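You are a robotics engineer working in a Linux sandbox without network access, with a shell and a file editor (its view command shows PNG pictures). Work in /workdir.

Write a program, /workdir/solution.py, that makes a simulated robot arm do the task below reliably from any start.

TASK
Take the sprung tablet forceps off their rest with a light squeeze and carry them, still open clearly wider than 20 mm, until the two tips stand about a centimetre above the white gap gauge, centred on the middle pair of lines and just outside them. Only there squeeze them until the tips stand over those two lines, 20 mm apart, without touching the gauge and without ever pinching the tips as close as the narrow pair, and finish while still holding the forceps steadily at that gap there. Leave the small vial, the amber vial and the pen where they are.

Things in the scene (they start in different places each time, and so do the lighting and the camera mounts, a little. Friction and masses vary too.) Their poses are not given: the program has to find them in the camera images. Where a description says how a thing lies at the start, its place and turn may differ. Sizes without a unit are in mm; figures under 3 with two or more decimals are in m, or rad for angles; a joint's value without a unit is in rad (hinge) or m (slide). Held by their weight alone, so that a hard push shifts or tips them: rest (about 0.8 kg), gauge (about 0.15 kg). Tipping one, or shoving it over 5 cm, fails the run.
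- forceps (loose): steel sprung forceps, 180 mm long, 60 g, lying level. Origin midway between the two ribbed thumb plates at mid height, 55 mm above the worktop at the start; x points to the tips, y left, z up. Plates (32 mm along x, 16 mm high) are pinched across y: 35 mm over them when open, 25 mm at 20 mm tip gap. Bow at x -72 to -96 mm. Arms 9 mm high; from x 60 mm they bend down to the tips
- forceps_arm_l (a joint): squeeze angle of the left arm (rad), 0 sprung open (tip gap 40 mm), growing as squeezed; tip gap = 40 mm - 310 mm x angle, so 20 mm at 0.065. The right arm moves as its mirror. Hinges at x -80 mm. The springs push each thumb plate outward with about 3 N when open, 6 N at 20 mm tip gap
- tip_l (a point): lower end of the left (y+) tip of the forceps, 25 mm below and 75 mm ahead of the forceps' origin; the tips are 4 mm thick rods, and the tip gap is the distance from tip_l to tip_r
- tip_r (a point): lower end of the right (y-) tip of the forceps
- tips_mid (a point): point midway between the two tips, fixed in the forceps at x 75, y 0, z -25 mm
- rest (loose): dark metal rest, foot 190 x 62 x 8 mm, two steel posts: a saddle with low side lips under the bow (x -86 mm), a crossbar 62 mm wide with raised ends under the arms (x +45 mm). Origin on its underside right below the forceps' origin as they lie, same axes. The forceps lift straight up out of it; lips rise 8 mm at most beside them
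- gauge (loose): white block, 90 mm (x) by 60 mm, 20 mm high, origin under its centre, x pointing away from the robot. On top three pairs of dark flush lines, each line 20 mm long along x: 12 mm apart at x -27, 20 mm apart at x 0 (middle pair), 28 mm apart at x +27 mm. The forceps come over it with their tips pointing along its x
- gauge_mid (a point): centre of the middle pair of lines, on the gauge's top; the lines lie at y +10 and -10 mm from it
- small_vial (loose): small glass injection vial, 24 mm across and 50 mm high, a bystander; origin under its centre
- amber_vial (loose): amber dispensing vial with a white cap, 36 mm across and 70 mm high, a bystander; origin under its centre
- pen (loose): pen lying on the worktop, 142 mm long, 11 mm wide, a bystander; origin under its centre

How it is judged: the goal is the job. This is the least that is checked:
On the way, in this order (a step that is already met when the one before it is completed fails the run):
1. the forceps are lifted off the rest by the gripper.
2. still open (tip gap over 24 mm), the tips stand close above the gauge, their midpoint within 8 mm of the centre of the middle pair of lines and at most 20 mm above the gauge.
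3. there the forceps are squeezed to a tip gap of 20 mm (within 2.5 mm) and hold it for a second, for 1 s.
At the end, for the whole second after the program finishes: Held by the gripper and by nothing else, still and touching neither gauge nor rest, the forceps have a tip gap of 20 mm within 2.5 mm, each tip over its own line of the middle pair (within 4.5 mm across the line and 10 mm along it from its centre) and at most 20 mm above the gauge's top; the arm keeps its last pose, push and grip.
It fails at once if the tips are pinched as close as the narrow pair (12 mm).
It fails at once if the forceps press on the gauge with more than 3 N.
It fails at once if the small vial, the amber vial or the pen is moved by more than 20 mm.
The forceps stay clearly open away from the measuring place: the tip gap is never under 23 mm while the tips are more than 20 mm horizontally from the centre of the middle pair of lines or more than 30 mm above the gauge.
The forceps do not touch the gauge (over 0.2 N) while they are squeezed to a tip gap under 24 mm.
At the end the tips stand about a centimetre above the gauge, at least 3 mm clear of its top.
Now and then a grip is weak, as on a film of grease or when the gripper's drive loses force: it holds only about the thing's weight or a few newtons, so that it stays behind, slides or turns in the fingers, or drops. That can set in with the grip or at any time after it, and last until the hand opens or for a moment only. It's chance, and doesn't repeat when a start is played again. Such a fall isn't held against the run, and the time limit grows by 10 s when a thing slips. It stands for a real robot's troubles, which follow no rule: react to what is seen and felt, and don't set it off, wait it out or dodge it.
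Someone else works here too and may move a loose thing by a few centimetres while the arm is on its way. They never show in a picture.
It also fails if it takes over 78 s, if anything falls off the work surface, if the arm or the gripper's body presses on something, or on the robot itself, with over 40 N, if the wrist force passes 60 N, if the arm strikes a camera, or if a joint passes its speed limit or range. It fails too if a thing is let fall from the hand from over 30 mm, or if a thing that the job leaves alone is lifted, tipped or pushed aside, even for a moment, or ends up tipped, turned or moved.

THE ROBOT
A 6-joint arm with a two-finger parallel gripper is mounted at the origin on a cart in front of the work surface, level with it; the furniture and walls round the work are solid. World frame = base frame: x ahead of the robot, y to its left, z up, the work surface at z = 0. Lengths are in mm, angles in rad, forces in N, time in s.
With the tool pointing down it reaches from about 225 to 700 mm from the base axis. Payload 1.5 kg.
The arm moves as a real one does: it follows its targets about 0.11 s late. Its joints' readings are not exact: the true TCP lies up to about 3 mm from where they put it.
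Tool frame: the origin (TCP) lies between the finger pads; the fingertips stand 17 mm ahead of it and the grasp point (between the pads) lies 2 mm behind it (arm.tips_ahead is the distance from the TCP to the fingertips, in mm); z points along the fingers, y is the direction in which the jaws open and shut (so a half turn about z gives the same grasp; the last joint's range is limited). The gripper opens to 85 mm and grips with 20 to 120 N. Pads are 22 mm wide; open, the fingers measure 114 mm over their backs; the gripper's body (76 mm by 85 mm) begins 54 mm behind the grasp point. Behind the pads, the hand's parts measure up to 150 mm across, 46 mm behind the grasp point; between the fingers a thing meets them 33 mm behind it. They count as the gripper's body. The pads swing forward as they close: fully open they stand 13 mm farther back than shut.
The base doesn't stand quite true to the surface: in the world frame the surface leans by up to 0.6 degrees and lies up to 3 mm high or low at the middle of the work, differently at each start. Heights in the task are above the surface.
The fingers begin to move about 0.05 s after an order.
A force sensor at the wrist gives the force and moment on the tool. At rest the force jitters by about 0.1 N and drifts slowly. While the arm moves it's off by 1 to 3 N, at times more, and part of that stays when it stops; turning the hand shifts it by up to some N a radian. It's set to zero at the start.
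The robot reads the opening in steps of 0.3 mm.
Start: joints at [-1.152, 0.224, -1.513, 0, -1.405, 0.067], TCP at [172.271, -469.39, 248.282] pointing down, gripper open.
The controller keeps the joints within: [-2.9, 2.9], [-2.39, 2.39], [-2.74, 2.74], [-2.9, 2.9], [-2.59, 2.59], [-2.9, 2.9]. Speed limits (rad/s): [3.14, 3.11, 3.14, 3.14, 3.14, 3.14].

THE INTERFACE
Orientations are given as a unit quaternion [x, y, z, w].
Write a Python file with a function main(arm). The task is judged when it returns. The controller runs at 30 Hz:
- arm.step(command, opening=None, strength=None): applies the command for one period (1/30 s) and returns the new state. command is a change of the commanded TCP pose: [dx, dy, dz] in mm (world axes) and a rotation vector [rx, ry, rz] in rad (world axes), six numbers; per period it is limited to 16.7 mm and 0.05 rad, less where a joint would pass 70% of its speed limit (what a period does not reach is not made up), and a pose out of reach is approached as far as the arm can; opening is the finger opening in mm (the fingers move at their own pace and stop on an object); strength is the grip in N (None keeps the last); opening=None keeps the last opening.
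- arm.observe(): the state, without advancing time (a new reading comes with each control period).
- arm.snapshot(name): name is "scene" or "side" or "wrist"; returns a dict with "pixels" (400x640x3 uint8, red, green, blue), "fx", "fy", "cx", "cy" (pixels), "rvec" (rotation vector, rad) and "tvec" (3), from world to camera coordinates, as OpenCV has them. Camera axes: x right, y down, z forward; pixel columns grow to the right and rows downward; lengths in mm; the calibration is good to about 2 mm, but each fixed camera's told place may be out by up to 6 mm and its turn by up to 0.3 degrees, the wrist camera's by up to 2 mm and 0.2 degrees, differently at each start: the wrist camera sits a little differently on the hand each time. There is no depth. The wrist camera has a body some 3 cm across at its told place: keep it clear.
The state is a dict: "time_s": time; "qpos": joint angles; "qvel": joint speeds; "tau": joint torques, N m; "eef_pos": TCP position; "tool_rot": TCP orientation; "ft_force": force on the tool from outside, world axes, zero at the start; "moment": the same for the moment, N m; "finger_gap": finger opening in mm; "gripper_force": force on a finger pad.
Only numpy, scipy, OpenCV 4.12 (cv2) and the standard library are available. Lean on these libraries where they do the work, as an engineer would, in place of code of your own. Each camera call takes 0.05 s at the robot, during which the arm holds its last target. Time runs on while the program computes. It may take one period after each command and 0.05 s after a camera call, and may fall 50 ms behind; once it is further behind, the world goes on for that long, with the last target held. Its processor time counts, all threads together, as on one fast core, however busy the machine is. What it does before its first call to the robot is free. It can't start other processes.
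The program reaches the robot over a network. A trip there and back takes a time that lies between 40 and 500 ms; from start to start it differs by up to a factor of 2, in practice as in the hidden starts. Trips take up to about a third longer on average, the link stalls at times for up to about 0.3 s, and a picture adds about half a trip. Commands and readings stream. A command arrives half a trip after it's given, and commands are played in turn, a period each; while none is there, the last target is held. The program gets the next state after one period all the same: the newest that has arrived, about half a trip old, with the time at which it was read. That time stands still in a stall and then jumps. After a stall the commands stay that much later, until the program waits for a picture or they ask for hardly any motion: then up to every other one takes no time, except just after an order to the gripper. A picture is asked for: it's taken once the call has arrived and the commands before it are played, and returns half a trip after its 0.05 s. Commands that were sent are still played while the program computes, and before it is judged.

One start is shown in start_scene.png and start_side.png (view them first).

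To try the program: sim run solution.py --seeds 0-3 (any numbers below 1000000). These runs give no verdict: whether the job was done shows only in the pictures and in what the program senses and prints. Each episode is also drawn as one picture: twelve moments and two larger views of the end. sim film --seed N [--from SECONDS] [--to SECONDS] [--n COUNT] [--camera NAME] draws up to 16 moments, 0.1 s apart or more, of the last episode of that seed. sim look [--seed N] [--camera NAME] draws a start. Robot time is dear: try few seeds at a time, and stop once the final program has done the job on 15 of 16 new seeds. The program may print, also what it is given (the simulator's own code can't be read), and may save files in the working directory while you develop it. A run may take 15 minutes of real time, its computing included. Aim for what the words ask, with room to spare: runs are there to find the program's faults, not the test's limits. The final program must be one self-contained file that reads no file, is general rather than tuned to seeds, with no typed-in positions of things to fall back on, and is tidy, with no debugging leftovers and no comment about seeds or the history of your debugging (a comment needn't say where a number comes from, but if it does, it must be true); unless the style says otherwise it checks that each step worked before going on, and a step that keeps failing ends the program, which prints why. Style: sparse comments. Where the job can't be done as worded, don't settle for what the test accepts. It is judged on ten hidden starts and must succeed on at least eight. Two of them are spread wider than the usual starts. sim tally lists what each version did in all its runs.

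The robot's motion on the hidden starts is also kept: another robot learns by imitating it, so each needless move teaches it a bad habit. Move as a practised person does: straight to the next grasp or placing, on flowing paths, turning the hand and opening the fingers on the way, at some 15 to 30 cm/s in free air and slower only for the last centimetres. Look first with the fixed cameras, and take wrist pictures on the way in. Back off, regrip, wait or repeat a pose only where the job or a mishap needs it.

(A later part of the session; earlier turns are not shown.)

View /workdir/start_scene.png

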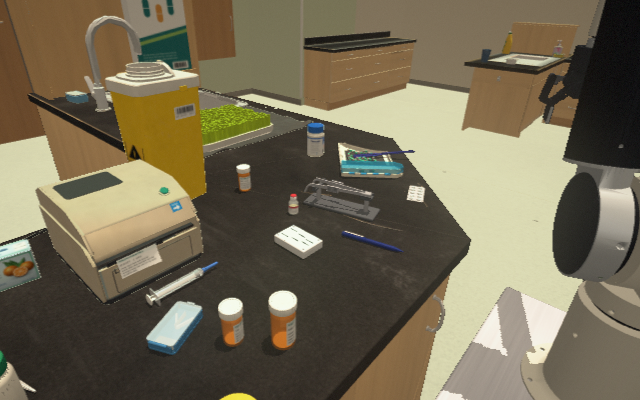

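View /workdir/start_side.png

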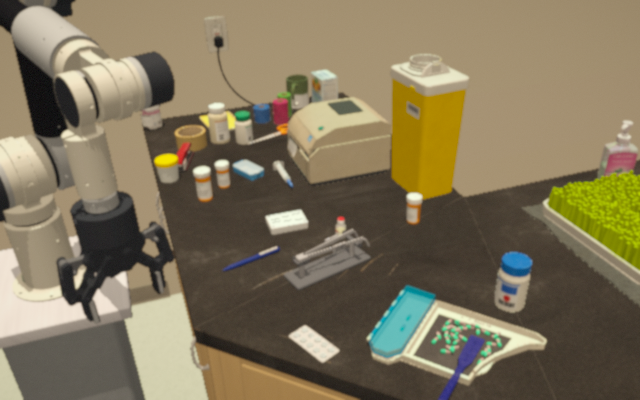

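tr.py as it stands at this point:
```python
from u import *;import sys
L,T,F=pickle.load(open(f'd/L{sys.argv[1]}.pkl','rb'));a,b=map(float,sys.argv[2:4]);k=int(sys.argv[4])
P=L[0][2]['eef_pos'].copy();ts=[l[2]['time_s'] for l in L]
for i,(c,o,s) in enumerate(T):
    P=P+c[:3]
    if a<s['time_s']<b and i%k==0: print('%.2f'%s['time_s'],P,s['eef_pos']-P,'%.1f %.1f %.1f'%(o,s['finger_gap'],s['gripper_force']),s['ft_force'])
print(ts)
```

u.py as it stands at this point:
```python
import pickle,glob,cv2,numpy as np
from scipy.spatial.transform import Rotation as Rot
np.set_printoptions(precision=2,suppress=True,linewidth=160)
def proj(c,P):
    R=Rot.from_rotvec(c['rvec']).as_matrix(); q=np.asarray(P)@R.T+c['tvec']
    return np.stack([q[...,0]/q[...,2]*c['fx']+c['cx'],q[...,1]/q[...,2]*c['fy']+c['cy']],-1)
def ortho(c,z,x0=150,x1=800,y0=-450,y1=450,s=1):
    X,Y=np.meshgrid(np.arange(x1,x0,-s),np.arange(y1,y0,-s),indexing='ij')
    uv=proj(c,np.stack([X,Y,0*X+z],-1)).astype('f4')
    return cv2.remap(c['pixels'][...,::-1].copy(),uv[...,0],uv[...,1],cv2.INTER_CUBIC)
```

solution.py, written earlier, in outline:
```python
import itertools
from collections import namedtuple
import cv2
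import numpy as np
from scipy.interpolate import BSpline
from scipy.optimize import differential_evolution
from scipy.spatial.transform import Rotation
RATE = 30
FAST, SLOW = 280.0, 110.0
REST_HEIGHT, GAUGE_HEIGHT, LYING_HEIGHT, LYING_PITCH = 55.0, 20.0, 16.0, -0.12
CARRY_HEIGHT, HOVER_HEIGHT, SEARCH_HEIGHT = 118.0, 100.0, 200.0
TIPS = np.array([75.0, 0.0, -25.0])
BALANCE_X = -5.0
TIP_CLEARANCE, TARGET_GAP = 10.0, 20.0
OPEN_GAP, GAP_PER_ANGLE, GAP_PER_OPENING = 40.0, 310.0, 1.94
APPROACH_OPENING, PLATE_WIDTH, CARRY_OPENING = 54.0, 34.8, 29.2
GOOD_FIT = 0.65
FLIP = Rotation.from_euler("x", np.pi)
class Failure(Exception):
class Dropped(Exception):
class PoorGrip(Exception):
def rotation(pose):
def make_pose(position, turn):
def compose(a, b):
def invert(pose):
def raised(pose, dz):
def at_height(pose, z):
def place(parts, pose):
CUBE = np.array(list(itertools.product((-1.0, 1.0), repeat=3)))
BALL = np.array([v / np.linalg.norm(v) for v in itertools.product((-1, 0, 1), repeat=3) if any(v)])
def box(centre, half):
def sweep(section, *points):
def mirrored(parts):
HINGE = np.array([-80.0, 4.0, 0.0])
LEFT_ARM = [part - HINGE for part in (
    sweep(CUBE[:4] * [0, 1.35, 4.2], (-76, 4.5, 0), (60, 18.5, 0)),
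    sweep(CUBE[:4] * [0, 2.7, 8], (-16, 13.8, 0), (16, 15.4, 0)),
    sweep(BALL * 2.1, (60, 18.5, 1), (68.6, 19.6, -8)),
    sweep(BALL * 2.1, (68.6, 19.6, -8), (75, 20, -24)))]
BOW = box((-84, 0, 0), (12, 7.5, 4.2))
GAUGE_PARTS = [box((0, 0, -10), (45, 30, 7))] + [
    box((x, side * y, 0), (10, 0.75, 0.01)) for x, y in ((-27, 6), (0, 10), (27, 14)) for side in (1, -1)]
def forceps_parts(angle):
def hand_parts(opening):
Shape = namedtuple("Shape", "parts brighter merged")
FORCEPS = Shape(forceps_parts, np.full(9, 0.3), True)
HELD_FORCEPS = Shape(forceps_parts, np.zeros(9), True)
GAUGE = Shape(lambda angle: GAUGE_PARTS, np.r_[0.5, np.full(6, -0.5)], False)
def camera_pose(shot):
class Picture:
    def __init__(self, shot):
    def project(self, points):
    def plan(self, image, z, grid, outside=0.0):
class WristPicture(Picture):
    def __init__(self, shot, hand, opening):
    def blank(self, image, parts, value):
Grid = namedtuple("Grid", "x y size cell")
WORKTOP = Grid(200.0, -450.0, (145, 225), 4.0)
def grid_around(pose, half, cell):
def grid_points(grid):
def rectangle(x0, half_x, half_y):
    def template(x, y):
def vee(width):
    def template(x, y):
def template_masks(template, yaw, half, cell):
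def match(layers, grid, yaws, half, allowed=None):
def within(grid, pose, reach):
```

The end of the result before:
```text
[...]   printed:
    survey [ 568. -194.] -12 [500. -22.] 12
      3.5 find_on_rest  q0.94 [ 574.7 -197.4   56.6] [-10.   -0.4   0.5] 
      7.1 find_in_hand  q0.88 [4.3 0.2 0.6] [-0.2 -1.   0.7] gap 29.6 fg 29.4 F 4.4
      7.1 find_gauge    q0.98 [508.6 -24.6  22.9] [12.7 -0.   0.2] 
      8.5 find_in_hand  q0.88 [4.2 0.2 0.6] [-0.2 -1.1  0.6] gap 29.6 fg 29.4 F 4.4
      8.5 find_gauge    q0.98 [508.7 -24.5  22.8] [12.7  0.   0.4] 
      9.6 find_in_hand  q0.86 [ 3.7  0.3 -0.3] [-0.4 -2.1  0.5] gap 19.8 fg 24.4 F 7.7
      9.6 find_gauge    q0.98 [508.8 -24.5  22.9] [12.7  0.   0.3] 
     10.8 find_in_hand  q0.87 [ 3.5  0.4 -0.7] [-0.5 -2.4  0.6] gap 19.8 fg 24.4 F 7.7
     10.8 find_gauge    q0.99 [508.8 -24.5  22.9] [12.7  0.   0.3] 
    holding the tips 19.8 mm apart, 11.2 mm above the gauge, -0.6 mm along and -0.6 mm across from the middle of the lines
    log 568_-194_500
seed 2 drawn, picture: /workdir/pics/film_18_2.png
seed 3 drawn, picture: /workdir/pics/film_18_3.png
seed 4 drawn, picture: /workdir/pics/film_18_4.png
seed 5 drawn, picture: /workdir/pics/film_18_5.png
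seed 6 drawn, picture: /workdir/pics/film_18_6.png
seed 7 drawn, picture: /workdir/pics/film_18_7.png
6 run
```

```bash
cd /workdir; mk(){ cat solution.py rec_tail.py > $1; cat >> $1; }
mk fA.py <<'E'
_m=Job.measure;_done=[]
def _measure(self):
    _m(self)
    if _done: return
    _done.append(1);r=self.robot;self.relax();top=r.target.copy()
    for d in (7,9,11,13,15,20,26):
        r.move([raised(top,-d)],30);r.hold(.6);print('lowered',d,np.round(r.pose()[2]-top[2],1),np.round(r.state['ft_force'],2));self.grip=compose(invert((p:=r.look()).hand),find_in_hand(p,self.grip).pose)
    r.move([raised(top,30)],SLOW);self.grip=np.array([5.,0,0,0,0,0]);_m(self)
Job.measure=_measure
E
inj(){ mk $1 <<E
_s=_Rec.step;_st={'n':0,'h':0}
def _step(s,c,o=None,f=None):
    st=s.a.observe()
    if st['gripper_force']>2: _st['h']+=1
    if _st['n']==0 and ($2): _st['n']=1;print('inject',st['time_s'])
    if 0<_st['n']<10: _st['n']+=1;o=40
    return _s(s,c,o,f)
_Rec.step=_step
E
}
inj fB.py "_st['h']>32"; inj fC.py "0<st['finger_gap']<25"; inj fD.py "_st['h']>9"
sim run fA.py --seeds 4; sim run fB.py --seeds 8-9; sim run fC.py --seeds 10-11; sim run fD.py --seeds 12-13
```

```text
seed 4: ran (28.67 s, 1.73 s of it while the program computed)
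  peaks (forces smoothed over 0.04 s; joint_speed as a share of its limit): {'wrist_N': 1.97, 'joint_speed': 0.26}
  printed:
    survey [560. -10.] -24 [ 600. -150.] -12
      3.7 find_on_rest  q0.94 [558.6  -6.   56.8] [-22.7  -0.2   0.6] 
      7.3 find_in_hand  q0.86 [ 4.4 -0.3  0.6] [-0.4 -0.9  0.6] gap 29.7 fg 29.4 F 4.4
      7.3 find_gauge    q0.97 [ 602.2 -145.9   21.6] [-13.3  -0.    0.1] 
      8.6 find_in_hand  q0.90 [ 4.1 -0.2  0.5] [-0.5 -1.1  0.5] gap 29.7 fg 29.4 F 4.4
      8.6 find_gauge    q0.99 [ 602.4 -146.1   21.8] [-13.4   0.    0.2] 
      9.6 find_in_hand  q0.88 [ 3.6 -0.2 -0.3] [-0.6 -1.5  0.8] gap 19.7 fg 24.4 F 7.7
      9.6 find_gauge    q0.99 [ 602.4 -146.1   21.9] [-13.4  -0.    0.2] 
     10.8 find_in_hand  q0.86 [ 3.5 -0.3 -0.3] [-0.6 -1.7  0.8] gap 19.6 fg 24.4 F 7.7
     10.8 find_gauge    q0.99 [ 602.4 -146.1   21.9] [-13.4  -0.    0.2] 
    holding the tips 19.6 mm apart, 10.4 mm above the gauge, -0.7 mm along and -0.3 mm across from the middle of the lines
    lowered 7 -6.4 [ 1.32 -0.04 -0.62]
     12.8 find_in_hand  q0.89 [ 4.1 -0.3  0.7] [-0.5 -1.1  0.5] gap 29.5 fg 29.1 F 4.4
    lowered 9 -8.6 [ 1.07 -0.17 -0.47]
     14.2 find_in_hand  q0.89 [ 4.1 -0.2  0.2] [-0.5 -1.1  0.5] gap 29.6 fg 29.1 F 4.4
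    lowered 11 -10.6 [ 1.28 -0.4  -0.17]
     15.5 find_in_hand  q0.88 [ 4.3 -0.2  0.4] [-0.5 -2.1  0.5] gap 29.6 fg 29.1 F 4.4
    lowered 13 -12.7 [ 0.69 -0.45 -0.3 ]
     16.9 find_in_hand  q0.88 [ 4.3 -0.2  0.2] [-0.4 -3.7  0.5] gap 29.7 fg 29.1 F 4.4
    lowered 15 -14.3 [ 1.07 -0.08 -0.11]
     18.2 find_in_hand  q0.88 [ 4.4 -0.2  0.2] [-0.5 -4.9  0.6] gap 29.6 fg 29.1 F 4.4
    lowered 20 -19.6 [ 0.89 -0.37  0.02]
     19.7 find_in_hand  q0.86 [ 4.7 -0.2 -0.1] [-0.3 -8.7  0.6] gap 29.8 fg 29.1 F 4.4
    lowered 26 -25.5 [ 1.16 -0.02  0.07]
     21.2 find_in_hand  q0.84 [ 4.8 -0.2 -0.3] [ -0.3 -13.3   0.6] gap 29.7 fg 29.1 F 4.4
     22.4 find_in_hand  q0.81 [ 5.2  0.1 -1.6] [  0.1 -11.4   0.2] gap 30.7 fg 29.1 F 4.4
     22.4 find_gauge    q0.98 [ 602.3 -146.    21.8] [-13.4   0.1   0.1] 
     24.3 find_in_hand  q0.86 [ 4.9 -0.3  0. ] [ -0.2 -12.6   0.4] gap 29.8 fg 29.1 F 4.4
     24.3 find_gauge    q1.00 [ 602.3 -146.1   22.1] [-13.3   0.4  -0. ] 
     24.9 find_in_hand  q0.87 [ 4.8 -0.3  0.1] [ -0.3 -13.    0.5] gap 29.6 fg 29.1 F 4.4
     24.9 find_gauge    q1.00 [ 602.3 -146.2   22.2] [-13.2   0.4   0. ] 
     26.0 find_in_hand  q0.88 [ 4.5 -0.3 -0.4] [ -0.4 -13.2   0.7] gap 19.2 fg 24.1 F 7.8
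     26.0 find_gauge    q0.98 [ 602.3 -146.2   22.2] [-13.3   0.3  -0.1] 
     27.2 find_in_hand  q0.90 [ 4.4 -0.4 -0.2] [ -0.4 -13.6   0.7] gap 19.1 fg 24.1 F 7.8
     27.2 find_gauge    q0.98 [ 602.4 -146.2   22.2] [-13.3   0.3  -0. ] 
    holding the tips 19.1 mm apart, 10.9 mm above the gauge, -0.4 mm along and -0.4 mm across from the middle of the lines
    log 560_-10_600
seed 4 drawn, picture: /workdir/pics/film_19_4.png
1 run
seed 8: ran (24.12 s, 3.82 s of it while the program computed)
  peaks (forces smoothed over 0.04 s; joint_speed as a share of its limit): {'wrist_N': 51.29, 'joint_speed': 0.19}
  printed:
    survey [576.  82.] 12 [ 492. -290.] 0
      4.3 find_on_rest  q0.85 [573.   90.7  54.9] [14.4 -0.   0.8] 
    inject 7.0
    the forceps slipped out of the fingers
      8.9 find_loose    q0.82 [499.1 -19.4  10.6] [ 4.3 -1.7 -0.5] 
     14.8 find_in_hand  q0.79 [  2.7   1.  -10. ] [ 3.6  0.9 -0. ] gap 28.9 fg 29.4 F 5.3
     14.8 find_gauge    q0.99 [ 492.6 -282.2   21.8] [-5.5  0.1  0.2] 
     16.3 find_in_hand  q0.77 [  2.6   1.  -10.2] [ 3.5  0.6 -0. ] gap 28.9 fg 29.4 F 5.3
     16.3 find_gauge    q0.95 [ 492.6 -281.9   21.6] [-5.5  0.2  0.2] 
     17.8 find_in_hand  q0.78 [ 3.1  1.  -8.9] [ 3.1 -2.4 -0.1] gap 19.0 fg 24.6 F 7.2
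     17.8 find_gauge    q0.96 [ 492.6 -281.9   21.6] [-5.6  0.2  0.1] 
     19.1 find_in_hand  q0.76 [  2.    1.4 -10.9] [ 3.7 -0.  -0.2] gap 19.5 fg 24.6 F 7.2
     19.1 find_gauge    q0.97 [ 492.6 -281.9   21.6] [-5.6  0.2  0.1] 
     20.6 find_in_hand  q0.77 [  1.8   1.4 -11.1] [ 3.7 -0.  -0.6] gap 19.6 fg 24.6 F 7.2
     20.6 find_gauge    q0.97 [ 492.6 -281.9   21.6] [-5.5  0.2  0.1] 
     22.2 find_in_hand  q0.77 [  1.9   1.4 -10.9] [ 3.6 -0.3 -0.4] gap 19.6 fg 24.6 F 7.2
     22.2 find_gauge    q0.96 [ 492.6 -281.9   21.6] [-5.6  0.2  0.2] 
    holding the tips 19.6 mm apart, 10.9 mm above the gauge, 0.2 mm along and -0.4 mm across from the middle of the lines
    log 576_82_492
seed 9: ran (60.38 s, 10.93 s of it while the program computed)
  peaks (forces smoothed over 0.04 s; joint_speed as a share of its limit): {'wrist_N': 41.06, 'joint_speed': 0.32}; upsets: ['gauge was moved 22 mm at 3.7 s']
  printed:
    survey [ 592. -198.] 24 [508. -58.] 18
      3.9 find_on_rest  q0.77 [ 602.4 -198.3   55.5] [24.5 -0.2  0.3] 
    inject 6.8
    the forceps slipped out of the fingers
      8.6 find_loose    q0.95 [ 476.6 -155.9    0.6] [-31.7   6.4 -12.1] 
     14.5 find_in_hand  q0.77 [  1.7  -0.4 -11.4] [ 1.   1.2 -0.2] gap 30.8 fg 29.4 F 4.9
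     14.5 find_gauge    q0.98 [497.5 -72.   20.6] [15.1  0.1  0.1] 
     16.3 find_in_hand  q0.78 [ 4.4 -1.  -7.7] [1.3 1.4 1.3] gap 29.8 fg 29.4 F 4.9
     16.3 find_gauge    q0.95 [497.5 -72.2  20.6] [15.   0.2  0.2] 
     17.6 find_in_hand  q0.78 [  2.1  -0.5 -11.2] [1.5 2.7 0.3] gap 30.8 fg 29.4 F 4.9
     17.6 find_gauge    q0.96 [497.6 -72.2  20.7] [15.   0.1  0.2] 
     19.1 find_in_hand  q0.79 [  1.5  -0.4 -12. ] [1.6 3.3 0.2] gap 31.0 fg 29.4 F 4.9
     19.1 find_gauge    q0.97 [497.6 -72.2  20.7] [15.   0.1  0.3] 
     20.8 find_in_hand  q0.76 [  1.5  -0.2 -11.8] [1.9 3.5 0.6] gap 18.9 fg 23.8 F 7.8
     20.8 find_gauge    q0.98 [497.5 -72.2  20.6] [15.   0.1  0.2] 
     22.1 find_in_hand  q0.79 [  1.3  -0.1 -12.2] [2.1 4.4 0.6] gap 20.0 fg 24.1 F 7.4
     22.1 find_gauge    q0.97 [497.5 -72.2  20.6] [15.   0.1  0.2] 
     23.3 find_in_hand  q0.79 [  0.2   0.2 -13.9] [2.5 6.6 0. ] gap 20.5 fg 24.1 F 7.4
     23.3 find_gauge    q0.97 [497.5 -72.2  20.6] [15.   0.1  0.2] 
     25.3 find_in_hand  q0.78 [  2.   -0.5 -11.3] [1.4 2.2 0.5] gap 30.6 fg 29.1 F 4.9
     25.3 find_gauge    q0.95 [497.4 -72.1  20.6] [15.   0.1  0.2] 
     26.9 find_in_hand  q0.78 [  2.1  -0.5 -11.3] [1.4 2.6 0.2] gap 30.7 fg 29.1 F 4.9
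     26.9 find_gauge    q0.96 [497.5 -72.2  20.6] [15.   0.2  0.2] 
     28.6 find_in_hand  q0.75 [  2.1  -0.4 -10.6] [ 1.4  1.3 -0.1] gap 18.6 fg 23.5 F 7.8
     28.6 find_gauge    q0.98 [497.5 -72.2  20.7] [15.   0.1  0.2] 
     29.9 find_in_hand  q0.74 [ 2.6 -0.5 -9.8] [1.1 0.1 0.2] gap 19.4 fg 24.1 F 7.5
     29.9 find_gauge    q0.98 [497.5 -72.2  20.7] [15.   0.1  0.2] 
     31.5 find_in_hand  q0.74 [  2.2  -0.4 -10.4] [ 1.1  0.1 -0. ] gap 19.6 fg 24.1 F 7.5
     31.5 find_gauge    q0.98 [497.5 -72.2  20.6] [15.   0.1  0.2] 
     33.2 find_in_hand  q0.79 [  1.   -0.  -12.8] [2.5 6.5 0.5] gap 20.0 fg 24.1 F 7.5
     33.2 find_gauge    q0.98 [497.5 -72.2  20.6] [15.   0.1  0.2] 
     35.3 find_in_hand  q0.80 [  1.9  -0.4 -11.5] [1.5 2.8 0.6] gap 30.7 fg 29.1 F 4.9
     35.3 find_gauge    q0.97 [497.4 -72.1  20.6] [15.   0.1  0.2] 
    taking a new grip: the tips do not stay in place
     40.7 find_loose    q0.89 [ 378.9 -118.    13.3] [14.4 -4.1  3.6] 
     45.6 find_in_hand  q0.81 [  1.6  -0.5 -13.2] [-2.5  2.2 -1.8] gap 29.8 fg 29.4 F 5.2
     45.6 find_gauge    q0.97 [497.7 -72.2  20.2] [15.   0.   0.1] 
     47.4 find_in_hand  q0.78 [  1.8  -0.5 -12.7] [-2.4  2.3 -2. ] gap 29.7 fg 29.4 F 5.2
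     47.4 find_gauge    q0.95 [497.6 -72.2  20.6] [15.   0.2  0.2] 
     48.6 find_in_hand  q0.78 [  0.6  -0.7 -14.3] [-2.6  3.2 -2.5] gap 19.6 fg 24.4 F 7.4
     48.6 find_gauge    q0.99 [497.6 -72.2  20.7] [15.   0.2  0.1] 
     49.8 find_in_hand  q0.79 [  0.7  -0.7 -14.4] [-2.4  4.2 -2.5] gap 19.7 fg 24.4 F 7.4
     49.8 find_gauge    q0.99 [497.6 -72.2  20.7] [15.   0.2  0.1] 
     50.8 find_in_hand  q0.80 [  1.4  -0.8 -13.4] [-2.5  3.7 -1.5] gap 19.2 fg 24.4 F 7.4
     50.8 find_gauge    q0.99 [497.6 -72.2  20.6] [15.   0.1  0.2] 
     52.1 find_in_hand  q0.77 [ 4.3 -1.6 -8.5] [-3.3 -1.8 -0.9] gap 18.2 fg 24.4 F 7.4
     52.1 find_gauge    q0.99 [497.6 -72.2  20.6] [15.   0.1  0.2] 
     54.1 find_in_hand  q0.78 [  1.6  -0.5 -13.2] [-2.3  2.9 -1.8] gap 29.6 fg 29.1 F 5.3
     54.1 find_gauge    q0.94 [497.6 -72.2  20.7] [15.   0.2  0.2] 
     55.9 find_in_hand  q0.79 [  1.8  -0.5 -12.8] [-2.5  2.  -2. ] gap 29.5 fg 29.1 F 5.3
     55.9 find_gauge    q0.95 [497.6 -72.2  20.6] [15.   0.2  0.2] 
     57.1 find_in_hand  q0.79 [  0.5  -0.6 -14.7] [-2.4  4.6 -2.2] gap 19.3 fg 24.1 F 7.5
     57.1 find_gauge    q0.99 [497.6 -72.2  20.7] [15.   0.2  0.1] 
     58.4 find_in_hand  q0.79 [  0.8  -0.7 -14.2] [-2.6  3.4 -2.1] gap 19.1 fg 24.1 F 7.4
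     58.4 find_gauge    q0.99 [497.6 -72.2  20.7] [15.   0.2  0.1] 
    holding the tips 19.1 mm apart, 9.1 mm above the gauge, -1.0 mm along and -1.0 mm across from the middle of the lines
    log 592_-198_508
seed 8 drawn, picture: /workdir/pics/film_21_8.png
seed 9 drawn, picture: /workdir/pics/film_21_9.png
2 run
seed 10: ran (22.6 s, 2.08 s of it while the program computed)
  peaks (forces smoothed over 0.04 s; joint_speed as a share of its limit): {'wrist_N': 1.97, 'joint_speed': 0.32}
  printed:
    survey [552.  78.] -24 [ 500. -182.] 12
      4.0 find_on_rest  q0.88 [554.1  78.4  57.3] [-25.5  -0.1   0.4] 
      8.0 find_in_hand  q0.88 [4.3 0.8 0.8] [ 0.3 -0.7  0.3] gap 29.5 fg 29.4 F 4.5
      8.0 find_gauge    q0.98 [ 499.6 -185.9   22. ] [13.4  0.1  0.2] 
      9.3 find_in_hand  q0.91 [4.2 0.9 0.5] [ 0.3 -0.8  0.3] gap 29.6 fg 29.4 F 4.5
      9.3 find_gauge    q0.99 [ 499.9 -186.1   22.2] [13.4  0.1  0.3] 
    inject 10.1167
     10.4 find_in_hand  q0.57 [  3.4  -0.8 -12.9] [-4.2 -3.6 -2.5] gap 41.1 fg 36.4 F 0.0
     10.4 find_gauge    q0.96 [ 499.9 -186.1   22.2] [13.5  0.3  0.3] 
    the forceps slipped out of the fingers
     12.9 find_loose    q0.94 [ 423.1 -204.    29.7] [ 12.9 -13.5   1.9] 
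     17.6 find_in_hand  q0.89 [ 5.7  0.8 -2.4] [ 0.6 -1.   0.2] gap 29.5 fg 29.4 F 4.9
     17.6 find_gauge    q0.98 [ 499.8 -185.9   22.5] [13.4  0.1  0.1] 
     18.9 find_in_hand  q0.87 [ 5.5  0.9 -2.6] [ 0.6 -1.   0.2] gap 29.5 fg 29.4 F 4.9
     18.9 find_gauge    q0.98 [ 499.9 -186.    22. ] [13.4  0.1  0.3] 
     19.9 find_in_hand  q0.88 [ 5.4  0.9 -2.3] [ 0.9 -0.8  0.3] gap 19.5 fg 24.4 F 7.4
     19.9 find_gauge    q0.98 [ 499.9 -186.    22.2] [13.4  0.1  0.2] 
     21.1 find_in_hand  q0.89 [ 5.4  0.9 -2.3] [ 0.9 -0.8  0.3] gap 19.5 fg 24.4 F 7.4
     21.1 find_gauge    q0.98 [ 499.9 -186.    22.3] [13.4  0.1  0.2] 
    holding the tips 19.5 mm apart, 10.1 mm above the gauge, -0.8 mm along and 0.6 mm across from the middle of the lines
    log 552_78_500
seed 11: ran (22.31 s, 2.65 s of it while the program computed)
  peaks (forces smoothed over 0.04 s; joint_speed as a share of its limit): {'wrist_N': 2.13, 'joint_speed': 0.4}
  printed:
    survey [612. -30.] -30 [ 480. -294.] -12
      3.6 find_on_rest  q0.88 [615.3 -30.8  52.2] [-30.2  -0.2  -0.5] 
      7.4 find_in_hand  q0.84 [ 3.4 -0.8  0.5] [-0.7 -1.2 -0.1] gap 29.7 fg 29.4 F 4.4
      7.4 find_gauge    q0.98 [ 476.1 -297.4   18.6] [-15.1  -0.1   0.2] 
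      8.7 find_in_hand  q0.85 [ 2.9 -0.7  0.1] [-0.8 -1.9  0.1] gap 29.7 fg 29.4 F 4.4
      8.7 find_gauge    q0.98 [ 476.7 -296.9   18.1] [-15.2  -0.    0.1] 
    inject 9.4583
      9.7 find_in_hand  q0.61 [-11.4   0.  -19.4] [ 3.  30.3  0.8] gap 40.7 fg 38.6 F 0.0
    taking a new grip: the forceps slid in the fingers
     12.1 find_loose    q0.80 [ 399.  -277.    25.1] [-15.2 -14.4   1.4] 
     17.5 find_in_hand  q0.89 [ 4.8 -0.8 -6. ] [-1.2 -0.7  0.2] gap 29.8 fg 29.4 F 4.8
     17.5 find_gauge    q0.97 [ 476.2 -296.8   17.7] [-15.1  -0.    0. ] 
     18.7 find_in_hand  q0.87 [ 4.5 -0.8 -5.8] [-1.3 -1.1  0.3] gap 29.7 fg 29.4 F 4.8
     18.7 find_gauge    q0.99 [ 476.7 -296.9   18.2] [-15.2  -0.    0.1] 
     19.7 find_in_hand  q0.86 [ 4.  -0.9 -6.8] [-1.6 -2.2  0.4] gap 19.5 fg 24.4 F 7.4
     19.7 find_gauge    q0.98 [ 476.7 -296.9   18.2] [-15.2  -0.    0. ] 
     20.8 find_in_hand  q0.86 [ 3.9 -0.9 -6.9] [-1.6 -2.   0.4] gap 19.5 fg 24.4 F 7.4
     20.8 find_gauge    q0.98 [ 476.7 -296.9   18.2] [-15.2  -0.    0. ] 
    holding the tips 19.5 mm apart, 10.6 mm above the gauge, -1.0 mm along and -0.7 mm across from the middle of the lines
    log 612_-30_480
seed 10 drawn, picture: /workdir/pics/film_23_10.png
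seed 11 drawn, picture: /workdir/pics/film_23_11.png
2 run
seed 12: ran (17.52 s, 1.31 s of it while the program computed)
  peaks (forces smoothed over 0.04 s; joint_speed as a share of its limit): {'wrist_N': 2.0, 'joint_speed': 0.26}
  printed:
    survey [ 476. -194.] 0 [600.  26.] -18
      3.5 find_on_rest  q0.91 [ 481.6 -191.1   58.1] [-2.1 -0.6  0.2] 
    inject 5.3667
    the forceps slipped out of the fingers
      7.3 find_loose    q0.96 [ 478.8 -190.8   59.4] [-2.5 -1.9  0.2] 
     12.4 find_in_hand  q0.87 [ 4.7 -0.2  0.7] [-0.4 -0.5 -0. ] gap 29.6 fg 29.4 F 4.4
     12.4 find_gauge    q0.99 [606.6  24.5  23. ] [-15.8  -0.1   0.1] 
     13.8 find_in_hand  q0.85 [ 4.6 -0.2  0.9] [-0.5 -0.9  0.1] gap 29.4 fg 29.4 F 4.4
     13.8 find_gauge    q0.98 [606.7  24.5  23. ] [-15.8  -0.1   0.1] 
     14.9 find_in_hand  q0.88 [ 4.1 -0.2  0.2] [-0.6 -1.6  0.2] gap 19.8 fg 24.6 F 7.6
     14.9 find_gauge    q0.98 [606.7  24.5  23. ] [-15.8  -0.1   0. ] 
     16.0 find_in_hand  q0.87 [ 4.2 -0.2  0.4] [-0.6 -1.5  0.2] gap 19.8 fg 24.6 F 7.6
     16.0 find_gauge    q0.98 [606.7  24.5  23. ] [-15.8  -0.1   0. ] 
    holding the tips 19.8 mm apart, 11.3 mm above the gauge, -0.1 mm along and -0.7 mm across from the middle of the lines
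    log 476_-194_600
seed 13: ran (17.36 s, 1.78 s of it while the program computed)
  peaks (forces smoothed over 0.04 s; joint_speed as a share of its limit): {'wrist_N': 1.95, 'joint_speed': 0.29}; upsets: ['gauge was moved 32 mm at 2.8 s']
  printed:
    survey [ 536. -142.] -6 [596. -18.] -18
      3.4 find_on_rest  q0.92 [ 538.5 -139.2   56.5] [-1.9 -0.3  0.5] 
    inject 5.2917
    the forceps slipped out of the fingers
      7.3 find_loose    q0.94 [ 536.5 -140.6   58.8] [-2.4 -0.1 -0.1] 
     12.4 find_in_hand  q0.91 [ 4.4 -1.2  0.2] [-1.2 -0.6 -0.1] gap 29.7 fg 29.4 F 4.8
     12.4 find_gauge    q0.98 [582.  -46.6  21.8] [-20.3   0.1  -0.1] 
     13.7 find_in_hand  q0.86 [ 4.3 -1.2  0.1] [-1.2 -0.6  0. ] gap 29.7 fg 29.4 F 4.8
     13.7 find_gauge    q0.98 [582.3 -46.6  21.9] [-20.4   0.1   0. ] 
     14.7 find_in_hand  q0.86 [ 4.  -1.7  0.9] [-1.5 -1.6 -0. ] gap 19.2 fg 24.4 F 7.5
     14.7 find_gauge    q0.98 [582.3 -46.6  21.9] [-20.3   0.1   0.1] 
     15.9 find_in_hand  q0.85 [ 3.9 -1.6  0.6] [-1.5 -1.8  0. ] gap 19.2 fg 24.4 F 7.5
     15.9 find_gauge    q0.98 [582.3 -46.6  21.9] [-20.3   0.1   0.1] 
    holding the tips 19.2 mm apart, 12.2 mm above the gauge, -0.1 mm along and -1.2 mm across from the middle of the lines
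    log 536_-142_596
seed 12 drawn, picture: /workdir/pics/film_25_12.png
seed 13 drawn, picture: /workdir/pics/film_25_13.png
2 run
```

```bash
cd /workdir; python3 tr.py 576_82_492 10 13 3; python3 tr.py 592_-198_508 10 13 3; cat > t5.py <<'E'
from u import *;import solution as S,sys
def load(id):
    L,T,F=pickle.load(open(f'd/L{id}.pkl','rb'))
    w=[l for l in L if l[0]=='wrist'][0]
    he=S.compose(S.invert(S.camera_pose(w[1])),S.make_pose(w[2]['eef_pos'],Rot.from_quat(w[2]['tool_rot'])*S.FLIP))
    return L,F,lambda i:S.WristPicture(L[i][1],S.compose(S.camera_pose(L[i][1]),he),L[i][2]['finger_gap'])
def draw(p,pose,angle=0,k=2):
    im=cv2.resize(p.rgb[...,::-1].astype('u1'),None,fx=k,fy=k,interpolation=cv2.INTER_CUBIC);x=np.r_[np.zeros(6),angle]
    for u in p.project(S.Outline(p,S.FORCEPS,pose,x,p.fingers).points(x)): cv2.circle(im,tuple(int(v) for v in (u+.5)*k),1,(0,255,0),-1)
    return im
if __name__=='__main__':
  rows=[]
  for id in ('576_82_492','592_-198_508'):
    L,F,W=load(id);i,_,r=[f for f in F if f[1]=='find_loose'][0];p=W(i+1);r2=S.refit_loose(p,r[0]);print(r,r2)
    j,_,r3=[f for f in F if f[1]=='find_in_hand'][0]
    rows.append(np.hstack([draw(W(i),r[0])[:,250:900],draw(p,r2.pose)[:,250:900],draw(W(j),r3[0],r3[1])[:,250:900]]))
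  cv2.imwrite('m.png',np.vstack(rows))
E
python3 t5.py
```

View /workdir/m.png

```text
10.07 [497.91 -27.14 107.64] [ -3.95 -38.49  43.8 ] 54.0 54.0 0.0 [1.68 0.22 0.54]
10.16 [498.93 -20.42 101.  ] [ -2.26 -27.83  33.37] 54.0 54.0 0.0 [ 1.48  0.58 -0.2 ]
10.26 [499.09 -19.41 100.  ] [ -0.19 -12.41  17.96] 54.0 54.0 0.0 [ 2.76  1.1  -0.33]
10.65 [498.98 -19.39  99.44] [ 0.86 -0.02  2.57] 53.5 54.0 0.0 [1.82 0.33 0.39]
10.75 [498.29 -19.28  95.72] [ 1.28 -0.14  5.72] 53.0 53.8 0.0 [2.01 0.33 0.15]
10.84 [496.81 -19.04  87.56] [ 2.63 -0.39 12.92] 52.5 53.2 0.0 [1.83 0.11 0.47]
10.94 [495.02 -18.75  77.19] [ 3.89 -0.6  19.95] 51.9 52.6 0.0 [1.29 0.31 0.5 ]
11.02 [493.35 -18.51  66.59] [ 4.63 -0.91 25.36] 51.4 52.4 0.0 [2.19 0.87 0.49]
11.02 [492.   -18.35  55.89] [ 5.98 -1.07 36.05] 50.9 52.4 0.0 [2.19 0.87 0.49]
11.25 [491.72 -18.48  45.04] [ 1.27 -0.28 28.15] 50.4 51.8 0.0 [ 1.52  0.64 -0.6 ]
11.35 [491.94 -18.76  34.16] [ 1.84 -0.08 39.02] 49.9 51.5 0.0 [ 1.43  0.25 -0.07]
11.45 [492.15 -19.01  23.86] [ 3.07  0.18 45.1 ] 49.4 51.2 0.0 [1.99 0.58 0.52]
11.54 [492.3  -19.19  16.83] [ 0.53  0.59 41.91] 48.9 50.7 0.0 [2.22 0.1  0.25]
11.65 [492.35 -19.25  14.39] [-0.96  0.68 31.8 ] 48.3 50.1 0.0 [ 1.88  0.36 -0.31]
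11.75 [492.35 -19.25  14.21] [-0.4  0.6 21.1] 46.6 49.6 0.0 [1.9  0.54 0.39]
11.85 [492.35 -19.25  15.28] [-0.24  0.6   9.68] 42.4 49.0 0.0 [1.79 0.34 0.1 ]
11.95 [492.35 -19.25  16.35] [-0.48  0.59  1.07] 38.2 48.4 0.0 [ 2.13  0.14 -0.3 ]
12.05 [492.35 -19.25  17.03] [-0.41  0.62 -2.42] 35.5 48.2 2.3 [0.25 1.32 3.8 ]
12.15 [492.35 -19.25  17.98] [-0.2   1.07 -3.15] 33.6 44.5 14.4 [-5.84 18.97 29.44]
12.25 [492.35 -19.25  18.93] [-0.32  2.82 -3.81] 31.7 40.6 22.2 [-11.93  26.77  44.94]
12.35 [492.35 -19.25  19.89] [-0.52  4.5  -4.32] 29.8 37.0 18.5 [-10.25  30.07  37.46]
12.45 [492.35 -19.25  20.21] [-0.22  3.96 -4.31] 29.2 34.7 16.2 [-0.65 15.79 26.62]
12.55 [492.35 -19.25  20.21] [-0.14  3.84 -4.06] 29.2 32.8 13.6 [-0.71 16.88 19.46]
12.65 [492.35 -19.25  20.21] [-0.07  3.7  -3.83] 29.2 30.8 11.1 [ 0.1  10.63 12.66]
12.75 [492.35 -19.25  20.29] [ 0.04  3.33 -3.66] 29.2 29.4 7.8 [1.38 4.59 4.47]
12.85 [492.35 -19.25  23.67] [-0.22  2.59 -6.92] 29.2 29.4 6.1 [2.84 1.54 0.88]
12.95 [492.35 -19.25  37.57] [ -1.03   1.28 -20.03] 29.2 29.4 5.3 [ 1.85  0.66 -0.83]
[0.1667, 0.35, 0.5333, 4.2917, 8.8667, 10.4833, 14.75, 16.2583, 17.7917, 19.0667, 20.6167, 22.2]
10.03 [ 470.98 -146.55  113.15] [-14.57  22.59  35.52] 54.0 54.0 0.0 [-0.05  0.35 -0.42]
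10.13 [ 474.69 -152.68  104.53] [-13.41  20.83  33.08] 54.0 54.0 0.0 [-0.57  0.71  0.16]
10.24 [ 476.38 -155.48  100.59] [-10.18  15.55  25.56] 54.0 54.0 0.0 [ 0.12  0.54 -0.72]
10.33 [ 476.64 -155.9   100.  ] [-6.25  9.25 16.77] 54.0 54.0 0.0 [ 0.27  0.09 -1.01]
10.81 [ 476.58 -155.81   99.47] [-0.01 -0.03  2.22] 53.5 54.0 0.0 [-0.22  0.44 -0.14]
10.91 [ 476.21 -155.17   95.97] [ 0.4  -0.68  5.22] 53.0 54.0 0.0 [-0.07  0.18 -0.04]
10.99 [ 475.41 -153.81   88.27] [ 1.27 -2.21 12.64] 52.5 53.5 0.0 [-0.12  0.51 -0.07]
11.11 [ 474.44 -152.15   78.47] [ 3.78 -4.76 22.13] 52.0 52.9 0.0 [-0.47  0.74  0.29]
11.20 [ 473.54 -150.59   68.41] [ 6.16 -7.54 29.42] 51.5 52.6 0.0 [ 0.38 -0.39  0.47]
11.30 [ 472.79 -149.28   58.19] [ 4.32 -7.16 30.05] 51.0 52.1 0.0 [-0.2   0.12 -0.14]
11.41 [ 472.55 -148.77   47.67] [ 2.68 -5.39 29.2 ] 50.5 51.5 0.0 [ 0.11  0.23 -0.23]
11.51 [ 472.88 -149.15   37.  ] [ 1.61 -3.44 29.85] 50.0 51.0 0.0 [-0.1  -0.32 -0.08]
11.61 [ 473.2  -149.53   26.51] [ 0.66 -1.86 30.11] 49.5 50.4 0.0 [-0.87 -0.43 -0.  ]
11.70 [ 473.46 -149.83   18.24] [ 0.21 -1.04 28.56] 49.0 50.1 0.0 [-0.55  0.12 -0.63]
11.81 [ 473.58 -149.97   14.46] [ 0.18 -0.74 20.14] 48.5 49.6 0.0 [-0.07  0.79 -0.29]
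11.91 [ 473.59 -149.99   13.89] [-0.08 -0.56 10.69] 48.0 49.0 0.0 [-0.36 -0.11 -0.04]
12.00 [ 473.59 -149.99   14.6 ] [-0.19 -0.46  3.22] 43.8 48.7 0.0 [0.13 0.12 0.03]
12.11 [ 473.59 -149.99   15.68] [-0.19 -0.34 -1.18] 39.6 48.2 2.3 [-1.14  1.32  3.78]
12.21 [ 473.59 -149.99   16.39] [ 0.45  0.62 -1.74] 36.2 44.8 12.4 [ 0.76 16.42 23.54]
12.29 [ 473.59 -149.99   17.34] [ 1.17  1.91 -2.41] 34.3 41.7 19.8 [ 2.72 19.09 39.61]
12.40 [ 473.59 -149.99   18.3 ] [ 1.36  2.17 -2.76] 32.4 37.2 15.8 [-5.75  3.32 31.29]
12.50 [ 473.59 -149.99   19.25] [ 1.59  2.38 -3.44] 30.5 35.3 14.2 [-1.01 18.28 28.1 ]
12.61 [ 473.59 -149.99   19.89] [ 1.8   2.41 -3.77] 29.2 33.0 13.2 [ 2.97 12.34 18.62]
12.71 [ 473.59 -149.99   19.89] [ 1.89  2.37 -3.51] 29.2 31.1 10.2 [ 4.   10.69 11.21]
12.81 [ 473.59 -149.99   19.89] [ 1.79  2.27 -3.25] 29.2 29.4 7.5 [2.66 3.8  4.73]
12.91 [ 473.59 -149.99   21.37] [ 1.29  2.29 -4.61] 29.2 29.4 5.9 [ 2.17 -0.16  1.49]
12.99 [ 473.59 -149.99   31.19] [ -0.18   2.54 -14.06] 29.2 29.4 4.9 [-0.32  0.27 -0.76]
[0.2083, 0.4833, 0.725, 3.9333, 7.6, 8.625, 10.6333, 14.5333, 16.3083, 17.65, 19.15, 20.8167, 22.0917, 23.3, 25.2583, 26.95, 28.5917, 29.85, 31.4833, 33.175, 35.3167, 40.725, 42.25, 45.6083, 47.4167, 48.5583, 49.775, 50.8083, 52.1167, 54.075, 55.9417, 57.1167, 58.4167]
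(array([499.09, -19.41,  10.55,   0.07,  -0.03,  -0.01]), np.float64(0.0), 0.8207138776779175) Fit(pose=array([497.44, -18.95,   9.3 ,   0.09,  -0.02,  -0.03]), angle=np.float64(0.0), quality=0.8763818740844727)
(array([ 476.64, -155.9 ,    0.58,   -0.55,    0.11,   -0.21]), np.float64(0.0), 0.9463029503822327) Fit(pose=array([ 478.09, -152.63,    9.12,   -0.52,   -0.04,   -0.02]), angle=np.float64(0.0), quality=0.7203367948532104)
```

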